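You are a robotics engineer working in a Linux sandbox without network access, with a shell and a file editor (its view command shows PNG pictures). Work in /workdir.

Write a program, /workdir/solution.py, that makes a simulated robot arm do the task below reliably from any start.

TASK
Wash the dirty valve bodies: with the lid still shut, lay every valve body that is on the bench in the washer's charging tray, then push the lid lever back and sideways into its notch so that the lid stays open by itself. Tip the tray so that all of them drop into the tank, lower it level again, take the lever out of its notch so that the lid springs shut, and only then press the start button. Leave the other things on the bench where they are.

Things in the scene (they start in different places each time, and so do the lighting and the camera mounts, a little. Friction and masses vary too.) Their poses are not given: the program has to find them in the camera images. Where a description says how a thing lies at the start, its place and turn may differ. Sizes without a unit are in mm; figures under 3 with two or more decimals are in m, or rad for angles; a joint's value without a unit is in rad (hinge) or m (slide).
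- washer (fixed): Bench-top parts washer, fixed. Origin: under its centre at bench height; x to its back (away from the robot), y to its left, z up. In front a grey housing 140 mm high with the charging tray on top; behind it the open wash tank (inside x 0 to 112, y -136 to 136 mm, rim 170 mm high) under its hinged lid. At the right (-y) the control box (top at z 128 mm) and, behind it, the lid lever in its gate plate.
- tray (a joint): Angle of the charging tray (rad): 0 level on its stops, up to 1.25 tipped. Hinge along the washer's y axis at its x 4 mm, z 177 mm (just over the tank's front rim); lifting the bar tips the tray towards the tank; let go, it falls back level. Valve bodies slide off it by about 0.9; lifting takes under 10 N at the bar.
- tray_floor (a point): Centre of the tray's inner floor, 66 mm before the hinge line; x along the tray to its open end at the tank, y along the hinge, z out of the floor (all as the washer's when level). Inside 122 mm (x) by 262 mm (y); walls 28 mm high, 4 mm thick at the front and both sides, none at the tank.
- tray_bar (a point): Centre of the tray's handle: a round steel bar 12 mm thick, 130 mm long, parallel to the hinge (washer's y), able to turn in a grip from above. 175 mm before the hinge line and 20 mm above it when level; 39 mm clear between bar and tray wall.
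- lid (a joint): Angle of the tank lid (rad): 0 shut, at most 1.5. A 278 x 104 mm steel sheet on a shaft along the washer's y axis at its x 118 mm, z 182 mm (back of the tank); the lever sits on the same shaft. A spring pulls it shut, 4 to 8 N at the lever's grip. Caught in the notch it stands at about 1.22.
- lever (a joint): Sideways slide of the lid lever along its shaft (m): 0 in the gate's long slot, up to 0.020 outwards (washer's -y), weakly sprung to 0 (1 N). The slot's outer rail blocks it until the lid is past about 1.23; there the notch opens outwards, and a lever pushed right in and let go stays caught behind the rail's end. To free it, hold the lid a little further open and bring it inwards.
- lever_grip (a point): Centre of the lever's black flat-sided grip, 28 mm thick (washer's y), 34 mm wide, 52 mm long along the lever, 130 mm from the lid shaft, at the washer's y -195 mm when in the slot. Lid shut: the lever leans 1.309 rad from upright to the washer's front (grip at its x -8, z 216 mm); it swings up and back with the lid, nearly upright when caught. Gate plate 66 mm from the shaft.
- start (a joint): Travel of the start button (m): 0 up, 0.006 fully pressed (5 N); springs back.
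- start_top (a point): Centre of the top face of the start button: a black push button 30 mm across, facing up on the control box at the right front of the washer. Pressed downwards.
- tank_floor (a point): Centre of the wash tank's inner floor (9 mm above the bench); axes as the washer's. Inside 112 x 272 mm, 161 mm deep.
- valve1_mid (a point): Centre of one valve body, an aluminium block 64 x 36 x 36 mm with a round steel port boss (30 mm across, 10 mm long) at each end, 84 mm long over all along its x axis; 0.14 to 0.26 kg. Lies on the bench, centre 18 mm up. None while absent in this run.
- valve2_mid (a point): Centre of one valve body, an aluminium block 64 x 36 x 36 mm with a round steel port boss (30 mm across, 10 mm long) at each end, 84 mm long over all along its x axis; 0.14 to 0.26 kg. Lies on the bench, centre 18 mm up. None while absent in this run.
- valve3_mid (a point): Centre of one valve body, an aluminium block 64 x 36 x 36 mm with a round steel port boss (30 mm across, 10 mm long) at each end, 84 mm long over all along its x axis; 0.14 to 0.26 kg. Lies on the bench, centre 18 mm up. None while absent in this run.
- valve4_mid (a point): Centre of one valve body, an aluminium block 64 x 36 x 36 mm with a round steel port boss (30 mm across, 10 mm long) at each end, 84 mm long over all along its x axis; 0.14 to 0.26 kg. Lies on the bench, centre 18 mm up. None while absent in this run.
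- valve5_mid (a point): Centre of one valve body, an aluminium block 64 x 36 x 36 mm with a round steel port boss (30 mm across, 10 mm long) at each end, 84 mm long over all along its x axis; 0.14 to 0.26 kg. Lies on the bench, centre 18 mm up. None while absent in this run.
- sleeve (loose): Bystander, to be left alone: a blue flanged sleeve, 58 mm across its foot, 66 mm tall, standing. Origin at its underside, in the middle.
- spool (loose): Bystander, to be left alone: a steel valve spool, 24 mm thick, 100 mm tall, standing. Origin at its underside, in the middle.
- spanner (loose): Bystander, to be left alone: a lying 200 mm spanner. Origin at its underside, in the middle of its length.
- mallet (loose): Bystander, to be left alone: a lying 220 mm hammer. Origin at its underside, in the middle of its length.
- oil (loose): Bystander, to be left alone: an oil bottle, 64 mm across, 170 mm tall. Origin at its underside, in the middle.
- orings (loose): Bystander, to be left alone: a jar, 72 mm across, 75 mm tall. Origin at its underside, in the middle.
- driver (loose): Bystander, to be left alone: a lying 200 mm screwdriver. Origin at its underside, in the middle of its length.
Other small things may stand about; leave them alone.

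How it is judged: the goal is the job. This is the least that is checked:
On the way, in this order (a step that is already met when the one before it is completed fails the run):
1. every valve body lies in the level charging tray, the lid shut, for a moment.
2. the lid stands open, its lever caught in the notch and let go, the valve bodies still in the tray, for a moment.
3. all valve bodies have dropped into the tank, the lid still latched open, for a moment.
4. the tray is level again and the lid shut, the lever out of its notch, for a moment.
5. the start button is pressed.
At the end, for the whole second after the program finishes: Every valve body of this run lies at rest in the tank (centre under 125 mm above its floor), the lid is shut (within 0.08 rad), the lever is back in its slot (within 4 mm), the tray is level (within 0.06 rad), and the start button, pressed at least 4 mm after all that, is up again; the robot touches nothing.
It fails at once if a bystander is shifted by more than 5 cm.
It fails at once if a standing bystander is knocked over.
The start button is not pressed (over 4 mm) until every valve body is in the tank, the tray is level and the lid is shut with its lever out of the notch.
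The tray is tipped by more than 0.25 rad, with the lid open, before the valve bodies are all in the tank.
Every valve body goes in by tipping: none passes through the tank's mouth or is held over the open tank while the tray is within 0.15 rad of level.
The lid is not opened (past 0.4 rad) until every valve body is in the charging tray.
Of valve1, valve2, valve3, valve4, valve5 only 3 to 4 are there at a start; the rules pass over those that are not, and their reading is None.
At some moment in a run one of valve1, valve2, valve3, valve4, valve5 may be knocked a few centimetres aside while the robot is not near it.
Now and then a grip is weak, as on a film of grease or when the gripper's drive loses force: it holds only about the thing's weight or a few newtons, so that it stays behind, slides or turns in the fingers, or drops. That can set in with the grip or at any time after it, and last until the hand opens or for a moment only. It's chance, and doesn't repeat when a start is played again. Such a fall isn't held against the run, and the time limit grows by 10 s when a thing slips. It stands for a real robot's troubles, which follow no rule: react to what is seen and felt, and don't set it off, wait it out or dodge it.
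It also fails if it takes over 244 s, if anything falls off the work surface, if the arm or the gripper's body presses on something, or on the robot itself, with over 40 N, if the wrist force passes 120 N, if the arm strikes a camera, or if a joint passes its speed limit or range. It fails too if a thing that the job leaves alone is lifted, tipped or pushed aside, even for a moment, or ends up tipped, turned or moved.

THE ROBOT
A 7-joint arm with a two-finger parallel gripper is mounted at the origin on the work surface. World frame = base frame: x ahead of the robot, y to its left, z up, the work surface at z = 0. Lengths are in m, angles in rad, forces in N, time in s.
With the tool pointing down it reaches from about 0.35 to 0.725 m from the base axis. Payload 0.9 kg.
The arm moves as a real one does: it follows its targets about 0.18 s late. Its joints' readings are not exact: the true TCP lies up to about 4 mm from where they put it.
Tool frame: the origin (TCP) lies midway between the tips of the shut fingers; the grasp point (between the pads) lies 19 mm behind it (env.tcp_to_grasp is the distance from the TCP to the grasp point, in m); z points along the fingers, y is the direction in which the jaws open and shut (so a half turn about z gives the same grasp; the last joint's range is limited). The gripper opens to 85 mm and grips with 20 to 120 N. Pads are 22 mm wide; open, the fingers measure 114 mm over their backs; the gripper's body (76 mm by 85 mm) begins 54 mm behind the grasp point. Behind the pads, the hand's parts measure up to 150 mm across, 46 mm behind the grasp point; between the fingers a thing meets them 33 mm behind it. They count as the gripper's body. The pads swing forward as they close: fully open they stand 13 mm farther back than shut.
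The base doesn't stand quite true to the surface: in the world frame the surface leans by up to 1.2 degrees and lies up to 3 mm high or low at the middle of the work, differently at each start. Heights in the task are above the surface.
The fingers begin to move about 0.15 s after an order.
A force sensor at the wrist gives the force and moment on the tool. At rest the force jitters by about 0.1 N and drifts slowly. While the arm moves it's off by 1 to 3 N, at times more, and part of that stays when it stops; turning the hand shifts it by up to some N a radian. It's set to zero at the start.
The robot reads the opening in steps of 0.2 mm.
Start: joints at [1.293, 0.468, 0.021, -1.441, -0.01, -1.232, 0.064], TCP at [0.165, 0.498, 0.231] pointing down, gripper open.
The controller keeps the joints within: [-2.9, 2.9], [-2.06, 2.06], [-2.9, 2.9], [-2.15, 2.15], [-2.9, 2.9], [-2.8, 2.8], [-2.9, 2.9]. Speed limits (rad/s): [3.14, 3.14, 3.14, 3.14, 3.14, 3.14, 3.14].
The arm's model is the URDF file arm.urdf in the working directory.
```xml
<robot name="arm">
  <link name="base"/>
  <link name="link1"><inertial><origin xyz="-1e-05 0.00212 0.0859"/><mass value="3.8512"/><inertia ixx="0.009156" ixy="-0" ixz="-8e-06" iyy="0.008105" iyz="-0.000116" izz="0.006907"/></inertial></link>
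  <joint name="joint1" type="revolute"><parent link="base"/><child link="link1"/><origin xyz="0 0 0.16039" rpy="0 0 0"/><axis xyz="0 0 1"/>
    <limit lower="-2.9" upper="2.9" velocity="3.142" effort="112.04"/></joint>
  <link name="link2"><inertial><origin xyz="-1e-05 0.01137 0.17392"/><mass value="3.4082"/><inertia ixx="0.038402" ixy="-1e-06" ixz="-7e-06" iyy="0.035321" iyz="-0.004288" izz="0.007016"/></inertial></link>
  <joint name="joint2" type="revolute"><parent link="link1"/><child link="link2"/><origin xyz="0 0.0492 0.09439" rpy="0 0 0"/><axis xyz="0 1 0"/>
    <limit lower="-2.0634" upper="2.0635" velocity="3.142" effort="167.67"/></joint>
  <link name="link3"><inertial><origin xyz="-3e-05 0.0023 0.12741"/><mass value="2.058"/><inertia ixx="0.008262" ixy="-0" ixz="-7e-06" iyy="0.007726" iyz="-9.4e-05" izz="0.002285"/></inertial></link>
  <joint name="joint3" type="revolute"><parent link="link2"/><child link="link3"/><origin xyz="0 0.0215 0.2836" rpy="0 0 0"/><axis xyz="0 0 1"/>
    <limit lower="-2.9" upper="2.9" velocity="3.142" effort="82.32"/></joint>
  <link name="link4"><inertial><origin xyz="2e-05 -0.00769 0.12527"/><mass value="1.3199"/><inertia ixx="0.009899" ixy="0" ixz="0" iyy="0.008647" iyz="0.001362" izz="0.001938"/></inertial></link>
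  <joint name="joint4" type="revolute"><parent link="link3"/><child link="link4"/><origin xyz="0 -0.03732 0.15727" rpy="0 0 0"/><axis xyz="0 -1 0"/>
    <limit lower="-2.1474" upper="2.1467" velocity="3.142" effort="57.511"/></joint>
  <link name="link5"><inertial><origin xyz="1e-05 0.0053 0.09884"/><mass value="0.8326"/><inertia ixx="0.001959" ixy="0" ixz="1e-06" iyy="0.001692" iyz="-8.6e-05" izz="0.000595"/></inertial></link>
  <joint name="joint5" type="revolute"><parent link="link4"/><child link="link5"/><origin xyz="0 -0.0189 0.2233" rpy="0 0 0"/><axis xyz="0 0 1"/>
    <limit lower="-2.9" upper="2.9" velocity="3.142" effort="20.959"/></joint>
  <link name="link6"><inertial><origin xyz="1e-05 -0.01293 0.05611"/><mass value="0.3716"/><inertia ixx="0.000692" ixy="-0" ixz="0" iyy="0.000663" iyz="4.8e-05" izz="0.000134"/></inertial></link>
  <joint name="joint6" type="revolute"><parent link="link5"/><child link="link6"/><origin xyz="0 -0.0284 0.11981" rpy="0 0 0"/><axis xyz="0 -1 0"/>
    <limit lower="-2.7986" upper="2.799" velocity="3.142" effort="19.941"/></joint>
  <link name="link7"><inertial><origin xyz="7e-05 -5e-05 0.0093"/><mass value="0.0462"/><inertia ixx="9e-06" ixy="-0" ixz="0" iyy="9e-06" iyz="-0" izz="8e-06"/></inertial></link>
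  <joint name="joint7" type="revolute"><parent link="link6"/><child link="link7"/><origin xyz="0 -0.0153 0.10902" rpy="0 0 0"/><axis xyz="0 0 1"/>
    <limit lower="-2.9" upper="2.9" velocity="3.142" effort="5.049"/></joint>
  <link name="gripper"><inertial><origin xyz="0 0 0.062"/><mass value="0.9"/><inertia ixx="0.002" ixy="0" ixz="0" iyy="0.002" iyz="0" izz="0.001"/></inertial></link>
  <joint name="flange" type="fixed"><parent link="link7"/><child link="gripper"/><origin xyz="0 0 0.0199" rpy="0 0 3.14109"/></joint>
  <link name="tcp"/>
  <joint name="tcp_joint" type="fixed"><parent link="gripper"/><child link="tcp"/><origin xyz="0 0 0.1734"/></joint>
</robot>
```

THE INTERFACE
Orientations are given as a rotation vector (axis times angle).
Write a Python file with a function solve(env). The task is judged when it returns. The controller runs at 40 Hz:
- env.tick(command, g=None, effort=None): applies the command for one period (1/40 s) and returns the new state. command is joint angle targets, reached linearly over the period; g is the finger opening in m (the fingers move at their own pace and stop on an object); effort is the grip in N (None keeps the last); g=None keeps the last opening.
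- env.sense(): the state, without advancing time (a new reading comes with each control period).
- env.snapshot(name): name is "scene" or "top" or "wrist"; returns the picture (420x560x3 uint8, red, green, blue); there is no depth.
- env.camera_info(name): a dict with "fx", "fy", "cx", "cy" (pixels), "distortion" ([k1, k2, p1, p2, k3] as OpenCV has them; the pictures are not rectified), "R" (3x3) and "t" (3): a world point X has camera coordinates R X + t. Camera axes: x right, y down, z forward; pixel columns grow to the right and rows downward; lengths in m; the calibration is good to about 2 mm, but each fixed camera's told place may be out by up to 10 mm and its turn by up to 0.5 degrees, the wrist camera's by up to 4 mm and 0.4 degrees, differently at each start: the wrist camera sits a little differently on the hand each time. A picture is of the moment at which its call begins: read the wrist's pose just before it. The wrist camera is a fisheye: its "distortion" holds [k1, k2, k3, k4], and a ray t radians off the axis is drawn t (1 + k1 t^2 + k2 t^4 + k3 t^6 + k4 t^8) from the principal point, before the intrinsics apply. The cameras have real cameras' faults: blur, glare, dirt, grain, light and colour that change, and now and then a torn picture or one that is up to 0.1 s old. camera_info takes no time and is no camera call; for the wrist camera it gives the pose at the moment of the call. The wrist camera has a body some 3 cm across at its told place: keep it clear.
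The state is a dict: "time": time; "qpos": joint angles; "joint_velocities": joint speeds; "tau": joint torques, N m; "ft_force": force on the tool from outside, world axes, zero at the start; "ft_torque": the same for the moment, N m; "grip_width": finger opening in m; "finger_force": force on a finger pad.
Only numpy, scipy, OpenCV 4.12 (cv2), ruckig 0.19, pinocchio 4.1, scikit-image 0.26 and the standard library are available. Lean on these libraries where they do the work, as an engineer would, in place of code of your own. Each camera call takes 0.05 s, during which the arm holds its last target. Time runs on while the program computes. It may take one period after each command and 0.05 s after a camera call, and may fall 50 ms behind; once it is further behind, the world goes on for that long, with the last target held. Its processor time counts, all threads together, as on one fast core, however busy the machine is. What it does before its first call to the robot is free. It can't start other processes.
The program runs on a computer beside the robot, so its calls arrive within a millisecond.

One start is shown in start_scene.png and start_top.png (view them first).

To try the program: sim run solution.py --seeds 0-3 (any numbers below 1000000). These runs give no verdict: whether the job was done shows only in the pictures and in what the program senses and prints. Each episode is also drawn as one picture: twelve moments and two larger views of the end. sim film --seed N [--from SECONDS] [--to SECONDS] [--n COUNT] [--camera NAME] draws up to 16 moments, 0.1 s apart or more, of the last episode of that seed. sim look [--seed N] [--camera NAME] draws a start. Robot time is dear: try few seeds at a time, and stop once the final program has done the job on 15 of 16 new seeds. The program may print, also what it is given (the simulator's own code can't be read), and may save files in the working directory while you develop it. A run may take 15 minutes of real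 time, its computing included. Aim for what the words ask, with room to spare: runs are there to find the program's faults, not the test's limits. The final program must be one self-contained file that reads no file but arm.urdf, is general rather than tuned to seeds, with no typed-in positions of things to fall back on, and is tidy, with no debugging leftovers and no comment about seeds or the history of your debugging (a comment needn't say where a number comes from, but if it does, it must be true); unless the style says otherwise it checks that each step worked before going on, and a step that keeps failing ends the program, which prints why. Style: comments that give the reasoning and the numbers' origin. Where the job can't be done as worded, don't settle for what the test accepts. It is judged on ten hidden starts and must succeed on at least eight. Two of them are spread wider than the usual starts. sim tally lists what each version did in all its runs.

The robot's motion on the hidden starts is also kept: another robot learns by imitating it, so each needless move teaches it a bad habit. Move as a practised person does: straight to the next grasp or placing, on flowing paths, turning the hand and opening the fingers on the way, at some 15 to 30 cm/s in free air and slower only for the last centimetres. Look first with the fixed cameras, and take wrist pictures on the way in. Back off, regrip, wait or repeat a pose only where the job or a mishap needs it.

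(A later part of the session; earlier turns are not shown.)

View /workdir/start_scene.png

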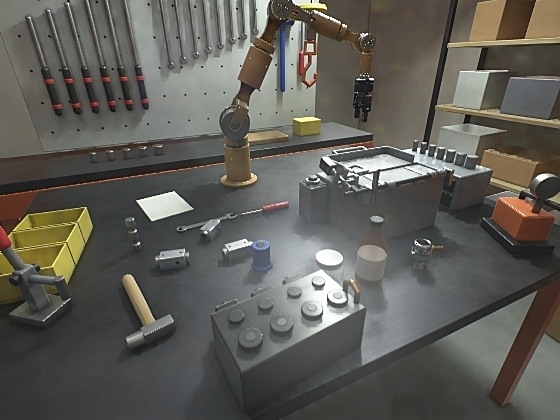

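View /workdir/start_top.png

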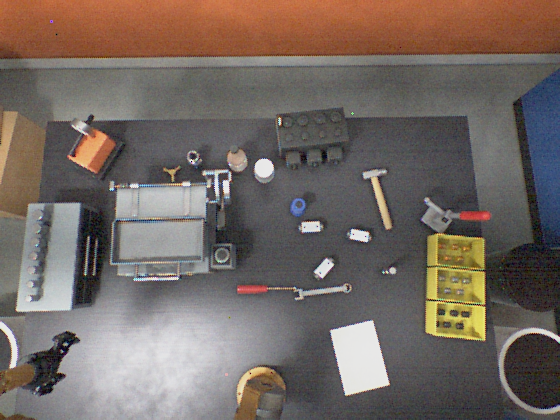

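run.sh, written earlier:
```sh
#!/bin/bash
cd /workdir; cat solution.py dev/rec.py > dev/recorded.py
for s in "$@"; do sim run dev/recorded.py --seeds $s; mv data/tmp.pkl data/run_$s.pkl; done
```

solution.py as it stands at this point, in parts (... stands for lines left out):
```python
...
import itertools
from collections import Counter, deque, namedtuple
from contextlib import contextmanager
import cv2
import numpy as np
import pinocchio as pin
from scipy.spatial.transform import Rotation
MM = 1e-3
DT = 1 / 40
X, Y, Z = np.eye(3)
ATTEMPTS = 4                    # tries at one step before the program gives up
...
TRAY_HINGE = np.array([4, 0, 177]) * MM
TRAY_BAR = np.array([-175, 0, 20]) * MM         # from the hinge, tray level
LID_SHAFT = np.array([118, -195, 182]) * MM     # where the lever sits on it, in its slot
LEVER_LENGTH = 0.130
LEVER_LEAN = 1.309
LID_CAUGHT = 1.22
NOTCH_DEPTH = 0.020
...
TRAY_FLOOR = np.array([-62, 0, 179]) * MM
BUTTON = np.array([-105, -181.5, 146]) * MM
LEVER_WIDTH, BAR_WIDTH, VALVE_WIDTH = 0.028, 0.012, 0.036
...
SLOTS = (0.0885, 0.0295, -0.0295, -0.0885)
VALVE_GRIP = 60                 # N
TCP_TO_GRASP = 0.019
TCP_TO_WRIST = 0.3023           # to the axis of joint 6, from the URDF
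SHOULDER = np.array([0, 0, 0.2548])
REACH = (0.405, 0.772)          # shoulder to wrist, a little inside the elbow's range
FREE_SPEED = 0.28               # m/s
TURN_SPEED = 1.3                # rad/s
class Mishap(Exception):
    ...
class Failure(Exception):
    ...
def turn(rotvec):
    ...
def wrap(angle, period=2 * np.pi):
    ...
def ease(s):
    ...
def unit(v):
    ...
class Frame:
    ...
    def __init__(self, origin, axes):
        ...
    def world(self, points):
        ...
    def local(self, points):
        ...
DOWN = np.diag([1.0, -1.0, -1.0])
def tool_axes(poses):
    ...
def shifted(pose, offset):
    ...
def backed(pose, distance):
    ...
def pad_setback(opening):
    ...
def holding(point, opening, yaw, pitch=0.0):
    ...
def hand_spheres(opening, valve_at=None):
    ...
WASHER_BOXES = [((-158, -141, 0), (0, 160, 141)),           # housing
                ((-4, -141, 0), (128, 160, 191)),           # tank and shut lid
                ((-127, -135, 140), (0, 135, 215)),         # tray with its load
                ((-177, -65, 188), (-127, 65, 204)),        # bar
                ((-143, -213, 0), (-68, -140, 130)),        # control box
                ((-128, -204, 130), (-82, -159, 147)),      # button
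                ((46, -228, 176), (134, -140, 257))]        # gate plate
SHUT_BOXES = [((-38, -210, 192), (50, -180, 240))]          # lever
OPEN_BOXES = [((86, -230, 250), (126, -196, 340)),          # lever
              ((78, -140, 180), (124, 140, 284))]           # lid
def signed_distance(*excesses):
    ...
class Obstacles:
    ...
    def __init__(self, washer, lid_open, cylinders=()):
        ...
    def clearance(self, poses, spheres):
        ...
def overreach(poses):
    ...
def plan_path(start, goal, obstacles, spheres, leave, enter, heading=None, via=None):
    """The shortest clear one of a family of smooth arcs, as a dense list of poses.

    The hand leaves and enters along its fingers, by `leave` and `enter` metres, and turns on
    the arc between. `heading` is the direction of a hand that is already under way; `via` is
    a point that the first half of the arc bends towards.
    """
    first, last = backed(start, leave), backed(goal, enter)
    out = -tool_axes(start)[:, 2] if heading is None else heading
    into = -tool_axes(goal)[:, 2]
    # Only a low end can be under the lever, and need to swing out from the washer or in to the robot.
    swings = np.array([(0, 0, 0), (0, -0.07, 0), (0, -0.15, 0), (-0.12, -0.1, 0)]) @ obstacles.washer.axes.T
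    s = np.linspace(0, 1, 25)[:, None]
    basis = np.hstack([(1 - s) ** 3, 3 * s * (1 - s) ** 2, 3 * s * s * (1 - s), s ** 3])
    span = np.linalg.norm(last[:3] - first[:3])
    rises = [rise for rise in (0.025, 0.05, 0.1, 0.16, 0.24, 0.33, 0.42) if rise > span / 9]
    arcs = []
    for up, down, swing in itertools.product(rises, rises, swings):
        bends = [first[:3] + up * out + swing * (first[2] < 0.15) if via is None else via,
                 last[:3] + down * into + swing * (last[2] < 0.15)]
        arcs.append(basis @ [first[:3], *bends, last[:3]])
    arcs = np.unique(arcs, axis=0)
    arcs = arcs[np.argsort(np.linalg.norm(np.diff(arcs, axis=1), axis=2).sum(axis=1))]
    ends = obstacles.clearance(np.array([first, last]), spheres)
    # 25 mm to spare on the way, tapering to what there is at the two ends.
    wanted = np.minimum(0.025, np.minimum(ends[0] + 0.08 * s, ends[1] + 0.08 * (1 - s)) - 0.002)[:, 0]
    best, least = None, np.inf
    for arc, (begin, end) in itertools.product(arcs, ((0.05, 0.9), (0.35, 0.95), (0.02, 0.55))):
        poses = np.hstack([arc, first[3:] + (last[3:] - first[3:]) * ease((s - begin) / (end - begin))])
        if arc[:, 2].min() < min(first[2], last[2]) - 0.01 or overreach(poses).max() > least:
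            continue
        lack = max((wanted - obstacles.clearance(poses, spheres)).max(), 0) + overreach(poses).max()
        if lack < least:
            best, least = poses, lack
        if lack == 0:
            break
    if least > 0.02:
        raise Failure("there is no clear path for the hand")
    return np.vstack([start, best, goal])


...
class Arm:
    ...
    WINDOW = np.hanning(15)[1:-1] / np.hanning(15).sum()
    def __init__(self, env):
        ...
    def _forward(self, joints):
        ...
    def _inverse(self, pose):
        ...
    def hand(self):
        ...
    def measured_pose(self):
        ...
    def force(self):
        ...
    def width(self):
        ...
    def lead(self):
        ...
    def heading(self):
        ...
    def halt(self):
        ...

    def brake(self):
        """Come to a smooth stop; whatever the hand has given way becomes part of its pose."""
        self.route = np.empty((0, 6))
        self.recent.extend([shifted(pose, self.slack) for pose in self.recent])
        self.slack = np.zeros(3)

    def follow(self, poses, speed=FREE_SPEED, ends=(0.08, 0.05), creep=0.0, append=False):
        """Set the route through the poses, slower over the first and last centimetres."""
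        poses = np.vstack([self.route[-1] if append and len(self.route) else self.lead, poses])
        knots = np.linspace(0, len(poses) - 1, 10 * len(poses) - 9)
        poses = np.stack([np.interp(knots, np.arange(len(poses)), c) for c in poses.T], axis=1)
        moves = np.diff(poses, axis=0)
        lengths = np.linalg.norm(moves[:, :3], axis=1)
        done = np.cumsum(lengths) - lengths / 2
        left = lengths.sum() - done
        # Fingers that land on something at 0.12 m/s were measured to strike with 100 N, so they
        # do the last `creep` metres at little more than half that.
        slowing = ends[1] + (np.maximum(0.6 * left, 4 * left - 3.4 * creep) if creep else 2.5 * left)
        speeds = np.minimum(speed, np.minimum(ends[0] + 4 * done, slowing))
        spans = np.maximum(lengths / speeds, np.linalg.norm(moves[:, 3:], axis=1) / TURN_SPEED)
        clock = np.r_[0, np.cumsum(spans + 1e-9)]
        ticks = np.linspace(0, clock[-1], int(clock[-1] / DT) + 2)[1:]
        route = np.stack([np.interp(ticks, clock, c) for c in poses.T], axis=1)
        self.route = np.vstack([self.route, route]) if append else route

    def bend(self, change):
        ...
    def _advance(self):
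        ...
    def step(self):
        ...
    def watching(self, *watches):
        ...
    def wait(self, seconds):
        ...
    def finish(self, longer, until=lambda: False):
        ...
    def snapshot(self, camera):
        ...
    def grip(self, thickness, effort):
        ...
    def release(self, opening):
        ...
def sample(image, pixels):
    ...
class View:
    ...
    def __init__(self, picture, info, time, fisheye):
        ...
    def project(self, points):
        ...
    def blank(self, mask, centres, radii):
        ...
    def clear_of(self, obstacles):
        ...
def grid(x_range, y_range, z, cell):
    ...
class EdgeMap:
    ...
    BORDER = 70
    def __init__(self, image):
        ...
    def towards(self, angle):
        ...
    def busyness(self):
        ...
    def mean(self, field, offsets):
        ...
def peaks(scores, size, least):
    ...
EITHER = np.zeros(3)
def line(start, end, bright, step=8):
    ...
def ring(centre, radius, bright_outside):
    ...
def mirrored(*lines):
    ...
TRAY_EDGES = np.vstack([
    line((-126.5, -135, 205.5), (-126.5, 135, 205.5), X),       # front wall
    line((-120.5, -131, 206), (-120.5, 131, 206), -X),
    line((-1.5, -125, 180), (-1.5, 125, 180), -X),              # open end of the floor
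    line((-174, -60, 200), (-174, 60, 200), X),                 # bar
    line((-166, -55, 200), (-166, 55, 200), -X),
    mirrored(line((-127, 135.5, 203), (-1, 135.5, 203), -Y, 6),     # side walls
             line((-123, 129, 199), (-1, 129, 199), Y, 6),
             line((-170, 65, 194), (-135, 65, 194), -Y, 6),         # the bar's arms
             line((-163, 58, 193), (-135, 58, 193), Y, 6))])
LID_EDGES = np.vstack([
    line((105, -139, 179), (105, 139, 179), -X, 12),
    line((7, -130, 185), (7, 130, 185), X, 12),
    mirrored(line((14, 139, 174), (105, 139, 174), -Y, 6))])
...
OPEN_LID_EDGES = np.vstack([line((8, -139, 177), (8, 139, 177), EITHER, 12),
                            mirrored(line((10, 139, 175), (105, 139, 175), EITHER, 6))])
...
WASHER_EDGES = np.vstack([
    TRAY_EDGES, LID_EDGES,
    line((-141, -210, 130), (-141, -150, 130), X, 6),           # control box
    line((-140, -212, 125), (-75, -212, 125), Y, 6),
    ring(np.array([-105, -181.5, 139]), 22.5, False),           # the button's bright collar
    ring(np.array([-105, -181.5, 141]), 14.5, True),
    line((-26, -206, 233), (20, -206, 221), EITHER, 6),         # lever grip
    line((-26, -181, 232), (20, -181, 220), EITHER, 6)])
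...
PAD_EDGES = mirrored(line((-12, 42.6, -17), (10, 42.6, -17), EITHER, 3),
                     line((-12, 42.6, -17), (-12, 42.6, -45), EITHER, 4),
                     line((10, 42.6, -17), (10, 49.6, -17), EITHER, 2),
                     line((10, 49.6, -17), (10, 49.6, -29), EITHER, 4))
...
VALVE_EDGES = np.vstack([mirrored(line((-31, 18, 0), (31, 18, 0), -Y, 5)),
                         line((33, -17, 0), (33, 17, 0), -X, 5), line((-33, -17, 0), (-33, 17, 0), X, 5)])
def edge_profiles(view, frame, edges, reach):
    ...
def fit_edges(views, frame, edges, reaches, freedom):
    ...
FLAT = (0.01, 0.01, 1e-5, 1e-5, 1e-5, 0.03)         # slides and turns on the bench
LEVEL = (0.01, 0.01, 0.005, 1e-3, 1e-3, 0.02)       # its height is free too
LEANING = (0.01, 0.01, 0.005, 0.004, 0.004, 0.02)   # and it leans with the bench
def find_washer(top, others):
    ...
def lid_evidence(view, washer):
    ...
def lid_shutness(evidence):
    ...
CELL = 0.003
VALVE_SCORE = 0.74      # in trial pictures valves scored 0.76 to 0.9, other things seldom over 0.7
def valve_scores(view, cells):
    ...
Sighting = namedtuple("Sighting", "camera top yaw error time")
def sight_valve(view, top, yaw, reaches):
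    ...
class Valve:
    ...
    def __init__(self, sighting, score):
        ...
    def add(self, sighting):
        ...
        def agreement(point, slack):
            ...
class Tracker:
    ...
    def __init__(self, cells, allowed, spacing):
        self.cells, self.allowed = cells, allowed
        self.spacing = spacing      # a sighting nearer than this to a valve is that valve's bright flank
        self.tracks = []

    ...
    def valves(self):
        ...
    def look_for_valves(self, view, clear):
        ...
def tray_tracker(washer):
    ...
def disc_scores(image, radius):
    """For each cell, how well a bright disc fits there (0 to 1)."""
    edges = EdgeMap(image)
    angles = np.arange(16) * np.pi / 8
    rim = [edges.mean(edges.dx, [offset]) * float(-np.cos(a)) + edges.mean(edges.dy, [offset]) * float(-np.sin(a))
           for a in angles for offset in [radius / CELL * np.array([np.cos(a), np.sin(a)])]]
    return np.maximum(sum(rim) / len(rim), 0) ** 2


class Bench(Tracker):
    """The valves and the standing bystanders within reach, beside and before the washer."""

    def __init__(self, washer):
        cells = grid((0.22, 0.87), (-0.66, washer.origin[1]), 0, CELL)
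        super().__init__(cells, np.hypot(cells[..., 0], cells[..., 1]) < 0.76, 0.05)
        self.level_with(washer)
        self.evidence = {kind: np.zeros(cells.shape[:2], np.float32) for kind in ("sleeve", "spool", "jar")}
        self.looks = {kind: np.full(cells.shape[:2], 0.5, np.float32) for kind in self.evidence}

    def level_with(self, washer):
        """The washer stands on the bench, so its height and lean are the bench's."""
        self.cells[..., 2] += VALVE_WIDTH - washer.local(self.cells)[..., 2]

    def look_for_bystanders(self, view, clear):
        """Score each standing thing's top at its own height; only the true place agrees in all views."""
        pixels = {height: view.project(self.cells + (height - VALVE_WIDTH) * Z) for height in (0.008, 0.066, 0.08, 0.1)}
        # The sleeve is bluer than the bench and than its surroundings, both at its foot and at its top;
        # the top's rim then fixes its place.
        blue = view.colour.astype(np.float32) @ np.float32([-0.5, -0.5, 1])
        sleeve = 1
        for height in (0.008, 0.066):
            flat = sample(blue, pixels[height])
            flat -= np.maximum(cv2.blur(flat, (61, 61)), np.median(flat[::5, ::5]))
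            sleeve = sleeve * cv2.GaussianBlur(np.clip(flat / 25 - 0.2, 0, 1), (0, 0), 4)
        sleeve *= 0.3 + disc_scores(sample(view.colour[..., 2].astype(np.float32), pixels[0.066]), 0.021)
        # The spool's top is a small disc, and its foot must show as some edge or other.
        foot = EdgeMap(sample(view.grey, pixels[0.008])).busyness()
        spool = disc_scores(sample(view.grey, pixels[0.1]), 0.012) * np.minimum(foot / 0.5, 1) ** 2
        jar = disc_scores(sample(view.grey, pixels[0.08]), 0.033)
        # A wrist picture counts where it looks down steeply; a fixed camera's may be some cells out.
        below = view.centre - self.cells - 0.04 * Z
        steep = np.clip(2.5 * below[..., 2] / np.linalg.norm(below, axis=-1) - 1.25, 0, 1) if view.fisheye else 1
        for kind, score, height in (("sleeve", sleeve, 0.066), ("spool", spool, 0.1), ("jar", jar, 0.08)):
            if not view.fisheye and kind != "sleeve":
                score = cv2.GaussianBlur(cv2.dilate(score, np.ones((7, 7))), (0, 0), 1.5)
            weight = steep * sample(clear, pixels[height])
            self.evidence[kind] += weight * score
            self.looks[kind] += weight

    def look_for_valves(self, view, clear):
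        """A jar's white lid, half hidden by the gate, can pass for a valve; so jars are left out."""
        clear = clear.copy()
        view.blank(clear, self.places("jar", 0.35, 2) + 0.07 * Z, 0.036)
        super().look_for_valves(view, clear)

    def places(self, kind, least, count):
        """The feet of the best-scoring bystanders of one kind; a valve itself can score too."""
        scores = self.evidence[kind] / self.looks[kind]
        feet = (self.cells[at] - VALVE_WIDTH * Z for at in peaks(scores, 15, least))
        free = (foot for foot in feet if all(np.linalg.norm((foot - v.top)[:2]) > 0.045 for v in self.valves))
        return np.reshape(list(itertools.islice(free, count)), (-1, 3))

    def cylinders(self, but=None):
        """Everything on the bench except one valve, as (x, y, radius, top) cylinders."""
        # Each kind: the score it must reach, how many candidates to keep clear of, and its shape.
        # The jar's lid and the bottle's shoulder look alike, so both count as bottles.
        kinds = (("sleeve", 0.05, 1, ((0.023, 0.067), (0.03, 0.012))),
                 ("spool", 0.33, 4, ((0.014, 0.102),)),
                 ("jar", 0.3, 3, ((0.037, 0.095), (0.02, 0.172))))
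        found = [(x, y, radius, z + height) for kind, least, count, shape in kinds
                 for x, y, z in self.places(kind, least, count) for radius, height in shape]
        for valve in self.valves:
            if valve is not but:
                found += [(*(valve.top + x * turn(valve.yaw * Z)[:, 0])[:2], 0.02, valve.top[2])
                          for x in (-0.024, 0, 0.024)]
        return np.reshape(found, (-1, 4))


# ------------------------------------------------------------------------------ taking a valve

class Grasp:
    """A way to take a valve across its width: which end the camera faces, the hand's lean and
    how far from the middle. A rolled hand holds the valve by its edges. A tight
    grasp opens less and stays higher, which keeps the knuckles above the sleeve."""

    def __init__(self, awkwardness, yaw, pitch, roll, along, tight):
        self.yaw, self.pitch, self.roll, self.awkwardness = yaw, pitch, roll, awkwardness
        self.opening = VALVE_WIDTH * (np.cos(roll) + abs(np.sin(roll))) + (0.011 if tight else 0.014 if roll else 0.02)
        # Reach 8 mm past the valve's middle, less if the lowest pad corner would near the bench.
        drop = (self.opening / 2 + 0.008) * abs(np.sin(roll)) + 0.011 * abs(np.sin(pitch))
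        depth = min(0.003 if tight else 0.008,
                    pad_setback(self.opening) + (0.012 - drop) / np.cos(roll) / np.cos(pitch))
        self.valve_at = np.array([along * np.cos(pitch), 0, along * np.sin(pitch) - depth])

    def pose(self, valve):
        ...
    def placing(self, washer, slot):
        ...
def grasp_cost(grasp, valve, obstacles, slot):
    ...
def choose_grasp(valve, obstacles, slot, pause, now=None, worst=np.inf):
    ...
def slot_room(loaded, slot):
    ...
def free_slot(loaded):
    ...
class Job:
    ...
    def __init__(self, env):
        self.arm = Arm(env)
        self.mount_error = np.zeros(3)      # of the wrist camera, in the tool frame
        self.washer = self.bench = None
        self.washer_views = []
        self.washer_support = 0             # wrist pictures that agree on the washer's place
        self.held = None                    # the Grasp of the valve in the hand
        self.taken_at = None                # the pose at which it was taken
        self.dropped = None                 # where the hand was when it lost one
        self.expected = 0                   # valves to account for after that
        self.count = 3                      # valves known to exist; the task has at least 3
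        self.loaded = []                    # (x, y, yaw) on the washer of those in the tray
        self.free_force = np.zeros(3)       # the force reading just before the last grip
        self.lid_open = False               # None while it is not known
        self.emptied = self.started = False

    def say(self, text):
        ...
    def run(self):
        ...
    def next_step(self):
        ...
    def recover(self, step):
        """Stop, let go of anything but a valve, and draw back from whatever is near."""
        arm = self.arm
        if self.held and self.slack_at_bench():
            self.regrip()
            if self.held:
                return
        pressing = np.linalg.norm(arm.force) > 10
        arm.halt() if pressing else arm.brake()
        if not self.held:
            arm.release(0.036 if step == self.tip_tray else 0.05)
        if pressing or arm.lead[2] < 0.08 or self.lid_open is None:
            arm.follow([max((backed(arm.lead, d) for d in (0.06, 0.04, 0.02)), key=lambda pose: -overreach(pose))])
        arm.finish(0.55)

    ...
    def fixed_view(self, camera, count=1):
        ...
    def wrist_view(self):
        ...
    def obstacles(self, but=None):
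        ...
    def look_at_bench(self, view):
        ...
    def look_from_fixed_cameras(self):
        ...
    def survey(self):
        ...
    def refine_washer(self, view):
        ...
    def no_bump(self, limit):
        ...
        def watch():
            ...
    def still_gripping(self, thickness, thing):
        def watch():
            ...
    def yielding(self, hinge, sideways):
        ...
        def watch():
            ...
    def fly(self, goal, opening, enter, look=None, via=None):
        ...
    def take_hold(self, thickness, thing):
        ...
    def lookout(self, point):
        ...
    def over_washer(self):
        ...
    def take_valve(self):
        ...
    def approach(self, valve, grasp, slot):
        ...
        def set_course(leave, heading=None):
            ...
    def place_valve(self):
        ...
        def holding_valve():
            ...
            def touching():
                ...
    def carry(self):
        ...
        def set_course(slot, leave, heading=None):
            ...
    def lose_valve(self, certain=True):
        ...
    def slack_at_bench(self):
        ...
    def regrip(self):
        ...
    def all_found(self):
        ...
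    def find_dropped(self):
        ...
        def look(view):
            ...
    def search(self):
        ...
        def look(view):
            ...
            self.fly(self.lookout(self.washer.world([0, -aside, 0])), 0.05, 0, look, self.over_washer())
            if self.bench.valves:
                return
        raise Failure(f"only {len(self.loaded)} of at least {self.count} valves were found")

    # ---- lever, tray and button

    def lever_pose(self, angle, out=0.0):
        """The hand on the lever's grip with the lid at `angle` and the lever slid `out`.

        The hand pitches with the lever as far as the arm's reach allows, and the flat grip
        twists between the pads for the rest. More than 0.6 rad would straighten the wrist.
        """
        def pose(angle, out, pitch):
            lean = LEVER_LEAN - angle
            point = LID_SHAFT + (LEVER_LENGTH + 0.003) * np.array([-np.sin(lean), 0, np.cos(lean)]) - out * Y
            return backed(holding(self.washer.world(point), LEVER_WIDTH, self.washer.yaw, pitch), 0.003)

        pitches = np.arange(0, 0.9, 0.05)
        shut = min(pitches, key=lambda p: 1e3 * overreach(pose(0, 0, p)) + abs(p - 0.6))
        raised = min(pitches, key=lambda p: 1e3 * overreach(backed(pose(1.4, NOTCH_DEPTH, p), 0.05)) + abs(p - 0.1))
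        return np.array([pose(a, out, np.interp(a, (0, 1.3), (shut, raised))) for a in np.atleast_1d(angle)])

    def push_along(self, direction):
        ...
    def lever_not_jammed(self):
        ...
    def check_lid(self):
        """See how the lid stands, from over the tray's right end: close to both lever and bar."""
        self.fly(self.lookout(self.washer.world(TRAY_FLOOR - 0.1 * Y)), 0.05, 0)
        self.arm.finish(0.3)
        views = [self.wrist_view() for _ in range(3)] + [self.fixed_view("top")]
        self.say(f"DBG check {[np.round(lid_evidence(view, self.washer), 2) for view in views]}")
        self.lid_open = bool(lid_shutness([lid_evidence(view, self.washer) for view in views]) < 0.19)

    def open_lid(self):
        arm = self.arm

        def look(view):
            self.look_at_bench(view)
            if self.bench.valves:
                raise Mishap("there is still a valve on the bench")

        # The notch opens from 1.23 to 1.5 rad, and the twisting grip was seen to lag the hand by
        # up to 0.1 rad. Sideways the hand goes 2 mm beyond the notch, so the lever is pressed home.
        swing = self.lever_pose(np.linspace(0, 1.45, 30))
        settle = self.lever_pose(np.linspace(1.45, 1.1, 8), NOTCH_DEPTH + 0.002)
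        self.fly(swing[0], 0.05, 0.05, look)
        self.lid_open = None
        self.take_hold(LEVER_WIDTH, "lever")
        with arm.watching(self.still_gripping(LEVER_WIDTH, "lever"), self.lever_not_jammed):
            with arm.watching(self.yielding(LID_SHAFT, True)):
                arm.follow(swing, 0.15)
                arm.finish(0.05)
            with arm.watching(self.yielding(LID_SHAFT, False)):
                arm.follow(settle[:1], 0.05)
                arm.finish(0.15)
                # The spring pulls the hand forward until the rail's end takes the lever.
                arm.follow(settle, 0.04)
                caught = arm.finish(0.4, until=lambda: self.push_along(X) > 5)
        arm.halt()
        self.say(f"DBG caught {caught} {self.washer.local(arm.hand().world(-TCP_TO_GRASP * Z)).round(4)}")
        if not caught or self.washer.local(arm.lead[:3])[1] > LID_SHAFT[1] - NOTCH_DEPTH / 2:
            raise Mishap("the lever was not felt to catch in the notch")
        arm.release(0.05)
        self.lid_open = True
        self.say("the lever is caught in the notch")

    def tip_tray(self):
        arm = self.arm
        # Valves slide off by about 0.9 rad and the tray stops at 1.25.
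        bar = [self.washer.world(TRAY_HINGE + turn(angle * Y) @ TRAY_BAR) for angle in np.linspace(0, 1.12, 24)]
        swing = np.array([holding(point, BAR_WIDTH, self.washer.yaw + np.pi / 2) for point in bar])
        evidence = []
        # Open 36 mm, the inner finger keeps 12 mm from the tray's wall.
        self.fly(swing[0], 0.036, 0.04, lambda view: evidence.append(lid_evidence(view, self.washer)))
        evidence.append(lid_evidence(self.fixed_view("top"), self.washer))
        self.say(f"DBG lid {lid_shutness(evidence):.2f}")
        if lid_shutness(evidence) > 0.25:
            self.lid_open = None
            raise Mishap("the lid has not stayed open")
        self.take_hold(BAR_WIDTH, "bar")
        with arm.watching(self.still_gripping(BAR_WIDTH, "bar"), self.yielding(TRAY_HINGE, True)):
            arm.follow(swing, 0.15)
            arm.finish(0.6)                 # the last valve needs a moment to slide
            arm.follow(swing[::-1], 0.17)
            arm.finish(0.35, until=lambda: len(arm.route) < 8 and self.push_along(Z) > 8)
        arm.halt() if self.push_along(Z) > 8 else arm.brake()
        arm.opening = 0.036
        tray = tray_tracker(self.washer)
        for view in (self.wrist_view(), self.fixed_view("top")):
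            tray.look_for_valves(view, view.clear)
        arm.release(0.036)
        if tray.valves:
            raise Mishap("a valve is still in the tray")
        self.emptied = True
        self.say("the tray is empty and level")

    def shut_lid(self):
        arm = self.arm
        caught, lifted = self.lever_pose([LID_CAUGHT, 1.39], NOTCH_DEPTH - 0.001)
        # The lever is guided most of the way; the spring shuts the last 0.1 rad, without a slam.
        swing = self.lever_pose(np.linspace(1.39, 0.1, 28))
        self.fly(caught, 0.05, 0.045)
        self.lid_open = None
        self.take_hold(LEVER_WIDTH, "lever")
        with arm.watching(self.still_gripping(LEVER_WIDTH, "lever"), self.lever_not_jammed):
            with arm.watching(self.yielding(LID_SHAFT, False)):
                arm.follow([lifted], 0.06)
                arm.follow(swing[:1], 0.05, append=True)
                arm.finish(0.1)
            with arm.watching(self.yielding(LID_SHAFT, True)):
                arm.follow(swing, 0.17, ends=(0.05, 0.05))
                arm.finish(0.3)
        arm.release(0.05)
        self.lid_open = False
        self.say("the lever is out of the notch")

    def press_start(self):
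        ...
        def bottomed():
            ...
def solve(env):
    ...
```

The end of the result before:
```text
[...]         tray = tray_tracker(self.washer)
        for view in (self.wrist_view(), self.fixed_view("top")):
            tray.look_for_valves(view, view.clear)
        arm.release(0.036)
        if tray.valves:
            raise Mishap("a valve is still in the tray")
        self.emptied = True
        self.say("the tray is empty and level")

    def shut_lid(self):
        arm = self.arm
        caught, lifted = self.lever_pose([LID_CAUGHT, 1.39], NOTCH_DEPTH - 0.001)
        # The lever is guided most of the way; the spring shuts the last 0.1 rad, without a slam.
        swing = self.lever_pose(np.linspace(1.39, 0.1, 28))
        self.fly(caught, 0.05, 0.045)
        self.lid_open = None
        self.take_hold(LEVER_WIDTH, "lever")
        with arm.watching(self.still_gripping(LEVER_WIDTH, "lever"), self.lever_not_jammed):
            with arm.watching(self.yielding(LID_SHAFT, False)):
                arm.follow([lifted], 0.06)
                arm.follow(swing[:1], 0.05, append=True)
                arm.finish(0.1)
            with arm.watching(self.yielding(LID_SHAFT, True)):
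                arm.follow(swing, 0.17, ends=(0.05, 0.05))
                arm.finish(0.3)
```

```bash
cd /workdir && sed -n 1500,1600p solution.py; wc -l solution.py; cat dev/run.sh dev/ed.py; cat dev/rec.py; cat dev/sheet.py; sim tally | tail -40
```

```text
                arm.finish(0.3)
        arm.release(0.05)
        self.lid_open = False
        self.say("the lever is out of the notch")

    def press_start(self):
        arm = self.arm
        # Shut fingers press; the hand leans a little away from the tray's wall.
        top = np.r_[self.washer.world(BUTTON), self.washer.yaw, 0, 0.08]
        evidence = []
        self.fly(shifted(top, 0.006 * Z), 0, 0.03, lambda view: evidence.append(lid_evidence(view, self.washer)))
        evidence.append(lid_evidence(self.fixed_view("top"), self.washer))
        self.say(f"DBG lid {lid_shutness(evidence):.2f} {np.max(evidence, axis=0)[1]:.2f}")
        # A tipped tray's edges matched at under 0.3, a level one's at over 0.5.
        if lid_shutness(evidence) < 0.13 or max(tray for _, tray in evidence) < 0.35:
            self.lid_open = None
            raise Mishap("the lid does not look shut, or the tray not level")
        arm.follow([shifted(top, -0.02 * Z)], 0.02, append=True)
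        heights, forces = [], []

        def bottomed():
            heights.append(arm.hand().origin[2])
            forces.append(arm.force[2])
            return forces[-1] > np.median(forces) + 7

        stopped = arm.finish(0.4, until=bottomed)
        arm.halt()
        # A button, unlike its collar, pushes back with 2 to 5 N over the 6 mm before its stop.
        before, forces = np.array(heights) - heights[-1], np.array(forces)
        stroke, free = forces[(before > 0.001) & (before < 0.005)], forces[before > 0.008]
        self.say(f"DBG pressed {stopped} {heights[-1] - top[2]:.4f} {np.median(stroke) - np.median(free):.2f} {len(free)}")
        if not (stopped and len(stroke) and len(free) and np.median(stroke) > np.median(free) + 1):
            raise Mishap("the button's stroke was not felt")
        arm.follow([backed(top, 0.05)])
        arm.finish(0.55)
        self.started = True
        self.say("the start button has been pressed")


def solve(env):
    job = Job(env)
    try:
        job.run()
    except Failure as failure:
        job.arm.brake()
        job.arm.finish(0.55)
        job.say(f"stopped: {failure}")
1546 solution.py
#!/bin/bash
cd /workdir; cat solution.py dev/rec.py > dev/recorded.py
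for s in "$@"; do sim run dev/recorded.py --seeds $s; mv data/tmp.pkl data/run_$s.pkl; done
s=open('solution.py').read()
def rep(a,b):
    global s
    assert s.count(a)==1,(s.count(a),a); s=s.replace(a,b)
def between(a,b,new):
    global s
    i=s.index(a); j=s.index(b,i) if b else len(s); s=s[:i]+new+s[j:]


_solve = solve
def solve(env):
    import pickle, time, traceback
    class Rec:
        def __init__(s): s.log=[]; s.pics=[]; s.ci={}; s.tcp_to_grasp=env.tcp_to_grasp; s.t=time.process_time(); s.job=None
        def sense(s): return env.sense()
        def tick(s,c,g=None,effort=None):
            cpu=time.process_time()-s.t
            r=env.tick(c,g=g,effort=effort); s.log.append((np.array(c),g,r,cpu)); s.t=time.process_time(); return r
        def camera_info(s,n): s.ci[n]=env.camera_info(n); return s.ci[n]
        def snapshot(s,n):
            st=env.sense(); p=env.snapshot(n); s.pics.append((n,st,s.ci[n],p)); s.t=time.process_time(); return p
    r=Rec(); jobs=[]; init=Job.__init__
    def grab(self,e): jobs.append(self); init(self,e)
    Job.__init__=grab
    try: _solve(r)
    except Exception: print(traceback.format_exc())
    j=jobs[0]
    for c in ('top','top','top','scene'): r.camera_info(c); r.snapshot(c)
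    pickle.dump(dict(log=r.log,pics=[(a,b,c,cv2.imencode('.jpg',d,[cv2.IMWRITE_JPEG_QUALITY,96])[1]) for a,b,c,d in r.pics],washer=(j.washer.origin,j.washer.axes),mount=j.mount_error,cyl=j.bench.cylinders()),open('data/tmp.pkl','wb'))
from replay import *
rows=[]
for seed in sys.argv[1:]:
    D,W,V=load(seed); T=[v for v in V if v.name=='top']
    def crop(v,w=300,h=300):
        g=W.world(grid((-.2,.2),(-.27,.17),.19,.4/300))[:h]; im=sample(v.colour,v.project(g))[...,::-1]; return np.ascontiguousarray(im.transpose(1,0,2)[::-1,::-1])
    def wr(v): return cv2.resize(v.colour[20:300,130:430,::-1],(320,300))
    bar=[v for v in V if v.fisheye and v.time>25 and np.linalg.norm(W.local(v.centre)[:2]-[-.09,.0])<.09 and abs(v.axes[0]@W.axes[:,0])>.7]
    L=[x[2] for x in D['log']]; tb=[s['time'] for s in L if .009<s['grip_width']<.013 and s['finger_force']>10]
    full=min((v for v in V if v.fisheye),key=lambda v:abs(v.time-(tb[0]-1.3))) if tb else V[0]
    tank=min(T,key=lambda v:abs(v.time-tb[-1])) if tb else T[-1]
    a,b=[cv2.resize(np.median([v.colour for v in vs],0)[125:320,200:440].mean(2),(370,300),interpolation=cv2.INTER_CUBIC) for vs in (T[:3],T[-3:])]
    n=lambda x:(x-x.mean())/x.std()*45+120
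    ov=np.dstack([n(a),n(a),n(b)]).clip(0,255).astype(np.uint8); cv2.putText(ov,seed,(5,25),0,.9,(0,255,255),2)
    sc=[v for v in V if v.name=='scene'][-1]; u=sc.project(W.world([0,-.05,.15])).astype(int)
    rows.append(np.hstack([ov,wr(full),crop(tank),cv2.resize(sc.colour[u[1]-70:u[1]+60,u[0]-90:u[0]+90,::-1],(415,300),interpolation=cv2.INTER_CUBIC)]))
cv2.imwrite('pics/sheet.png',np.vstack(rows))
versions 1-1: 1 runs
version 2, dev/probe1.py: 1 runs, on seeds 0; peak wrist force 2 N, highest fall 0 mm, largest shift of a thing to be left alone 0 mm
version 3, dev/probe2.py: 12 runs, on seeds 0-11; peak wrist force 1 N, highest fall 0 mm, largest shift of a thing to be left alone 0 mm
version 4, dev/recorded.py: 1 runs, on seeds 3; peak wrist force 0 N, highest fall 0 mm, largest shift of a thing to be left alone 0 mm
version 5, dev/recorded.py: 1 runs, on seeds 3; peak wrist force 59 N, highest fall 70 mm, largest shift of a thing to be left alone 0 mm
version 6, dev/recorded.py: 1 runs, on seeds 11; peak wrist force 52 N, highest fall 80 mm, largest shift of a thing to be left alone 0 mm
version 7, dev/recorded.py: 2 runs, on seeds 0,4; peak wrist force 84 N, highest fall 72 mm, largest shift of a thing to be left alone 0 mm
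version 8, dev/recorded.py: 5 runs, on seeds 0-2,5-6; peak wrist force 29 N, highest fall 78 mm, largest shift of a thing to be left alone 0 mm
version 9, dev/recorded.py: 5 runs, on seeds 7-11; peak wrist force 38 N, highest fall 98 mm, largest shift of a thing to be left alone 0 mm
version 10, dev/faulty.py: 1 runs, on seeds 8; peak wrist force 31 N, highest fall 96 mm, largest shift of a thing to be left alone 0 mm
version 11, dev/faulty.py: 1 runs, on seeds 12; peak wrist force 39 N, highest fall 152 mm, largest shift of a thing to be left alone 21 mm
version 12, dev/faulty.py: 1 runs, on seeds 12; peak wrist force 24 N, highest fall 65 mm, largest shift of a thing to be left alone 14 mm
version 13, dev/faulty.py: 1 runs, on seeds 13; peak wrist force 51 N, highest fall 72 mm, largest shift of a thing to be left alone 0 mm
The program as it stands hasn't run.
```

```bash
cd /workdir && cp solution.py dev/solution_dbg.py && cp dev/ed.py dev/e.py && cat >> dev/e.py <<'PY'
s=''.join(l for l in s.splitlines(True) if 'DBG' not in l)
rep('''    how far from the middle. A rolled hand holds the valve by its edges. A tight
    grasp opens less and stays higher, which keeps the knuckles above the sleeve."""
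''','''    how far from the middle. A rolled hand holds the valve by its edges. A tight grasp opens
    less and stays higher, which keeps the knuckles above the sleeve."""
''')
rep('''        self.opening = VALVE_WIDTH * (np.cos(roll) + abs(np.sin(roll))) + (0.011 if tight else 0.014 if roll else 0.02)
''','''        play = 0.011 if tight else 0.014 if roll else 0.02
        self.opening = VALVE_WIDTH * (np.cos(roll) + abs(np.sin(roll))) + play
''')
rep('''        raise Failure("there is no clear path for the hand")''','''        raise Mishap("there is no clear path for the hand")''')
rep('''        arm.halt() if pressing else arm.brake()
''','''        arm.stop(pressing)
''')
rep('''        arm.halt() if self.push_along(Z) > 8 else arm.brake()
''','''        arm.stop(pressing=self.push_along(Z) > 8)
''')
rep('''    def follow(self, poses,''','''    def stop(self, pressing):
        if pressing:
            self.halt()
        else:
            self.brake()

    def follow(self, poses,''')
rep('''        pixels = {height: view.project(self.cells + (height - VALVE_WIDTH) * Z) for height in (0.008, 0.066, 0.08, 0.1)}
''','''        heights = (0.008, 0.066, 0.08, 0.1)     # any foot; the tops of sleeve, jar and spool
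        pixels = {height: view.project(self.cells + (height - VALVE_WIDTH) * Z) for height in heights}
''')
rep('''    rim = [edges.mean(edges.dx, [offset]) * float(-np.cos(a)) + edges.mean(edges.dy, [offset]) * float(-np.sin(a))
           for a in angles for offset in [radius / CELL * np.array([np.cos(a), np.sin(a)])]]
    return np.maximum(sum(rim) / len(rim), 0) ** 2
''','''    inward = 0
    for x, y in zip(np.cos(angles).tolist(), np.sin(angles).tolist()):
        offset = [(x * radius / CELL, y * radius / CELL)]
        inward = inward - x * edges.mean(edges.dx, offset) - y * edges.mean(edges.dy, offset)
    return np.maximum(inward / len(angles), 0) ** 2
''')
rep('''self.expected = 0                   # valves to account for after that''','''self.expected = 0                   # valves in tray and on bench once it is found''')
rep('''        self.spacing = spacing      # a sighting nearer than this to a valve is that valve's bright flank''','''        self.spacing = spacing      # a second sighting this near a valve is only its bright flank''')
rep('''    def lever_pose(self, angle, out=0.0):
        """The hand on the lever's grip with the lid at `angle` and the lever slid `out`.
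''','''    def lever_poses(self, angles, out=0.0):
        """The hand on the lever's grip with the lid at each of `angles` and the lever slid `out`.
''')
rep("for a in np.atleast_1d(angle)])","for a in angles])")
s=s.replace("self.lever_pose(","self.lever_poses(")
rep('''            arm.follow([max((backed(arm.lead, d) for d in (0.06, 0.04, 0.02)), key=lambda pose: -overreach(pose))])
''','''            arm.follow([min((backed(arm.lead, d) for d in (0.06, 0.04, 0.02)), key=overreach)])
''')
rep('''    def open_lid(self):
''','''    def open_lid(self):
        """Swing the lever back past the notch, push it out, and ease it forward onto the rail's end."""
''')
rep('''    def tip_tray(self):
''','''    def tip_tray(self):
        """Lift the bar along its arc, lower it again, and see that the tray is empty."""
''')
rep('''    def shut_lid(self):
''','''    def shut_lid(self):
        """Ease the lever off the rail's end, bring it inwards and guide it down the slot."""
''')
rep('''    def press_start(self):
''','''    def press_start(self):
        """Check lid and tray on the way to the button, then press until its stop is felt."""
''')
open('solution.py','w').write(s)
PY
python dev/e.py; awk 'length>118{print FILENAME": "FNR": "length}' solution.py; python -m pyflakes solution.py 2>&1 | head; grep -n -i "seed\|debug\|DBG" solution.py; python - <<'E'
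import re,collections
s=open('/workdir/solution.py').read()
c=collections.Counter(re.findall(r'[A-Za-z_]\w*',s))
for n in set(re.findall(r'def (\w+)',s))|set(re.findall(r'^([A-Z_]+) =',s,re.M))|set(re.findall(r'self\.(\w+)',s)):
    if c[n]<2: print(n)
E
dev/run.sh 100 101 102 103 2>&1 | grep -v "drawn\|^1 run\|printed"
```

```text
seed 100: ran (50.74 s, 0.27 s of it while the program computed)
  peaks (forces smoothed over 0.04 s; joint_speed as a share of its limit): {'wrist_N': 26.24, 'joint_speed': 0.53}
      10.5 s  valve 1 lies in the tray
      18.9 s  valve 2 lies in the tray
      27.4 s  valve 3 lies in the tray
      32.8 s  the lever is caught in the notch
      40.0 s  the tray is empty and level
      45.6 s  the lever is out of the notch
      49.2 s  the start button has been pressed
seed 101: ran (57.52 s, 0.34 s of it while the program computed)
  peaks (forces smoothed over 0.04 s; joint_speed as a share of its limit): {'wrist_N': 25.41, 'joint_speed': 0.52}
      10.2 s  valve 1 lies in the tray
      17.7 s  valve 2 lies in the tray
      26.2 s  valve 3 lies in the tray
      33.9 s  valve 4 lies in the tray
      39.5 s  the lever is caught in the notch
      46.6 s  the tray is empty and level
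      52.3 s  the lever is out of the notch
      55.9 s  the start button has been pressed
seed 102: ran (48.68 s, 0.33 s of it while the program computed)
  peaks (forces smoothed over 0.04 s; joint_speed as a share of its limit): {'wrist_N': 25.81, 'joint_speed': 0.64}
       9.1 s  valve 1 lies in the tray
      17.3 s  valve 2 lies in the tray
      25.2 s  valve 3 lies in the tray
      30.8 s  the lever is caught in the notch
      37.9 s  the tray is empty and level
      43.6 s  the lever is out of the notch
      47.1 s  the start button has been pressed
seed 103: ran (58.23 s, 0.23 s of it while the program computed)
  peaks (forces smoothed over 0.04 s; joint_speed as a share of its limit): {'wrist_N': 25.71, 'joint_speed': 0.59}
      11.3 s  valve 1 lies in the tray
      18.8 s  valve 2 lies in the tray
      26.8 s  valve 3 lies in the tray
      35.0 s  valve 4 lies in the tray
      40.3 s  the lever is caught in the notch
      47.4 s  the tray is empty and level
      53.1 s  the lever is out of the notch
      56.6 s  the start button has been pressed
```

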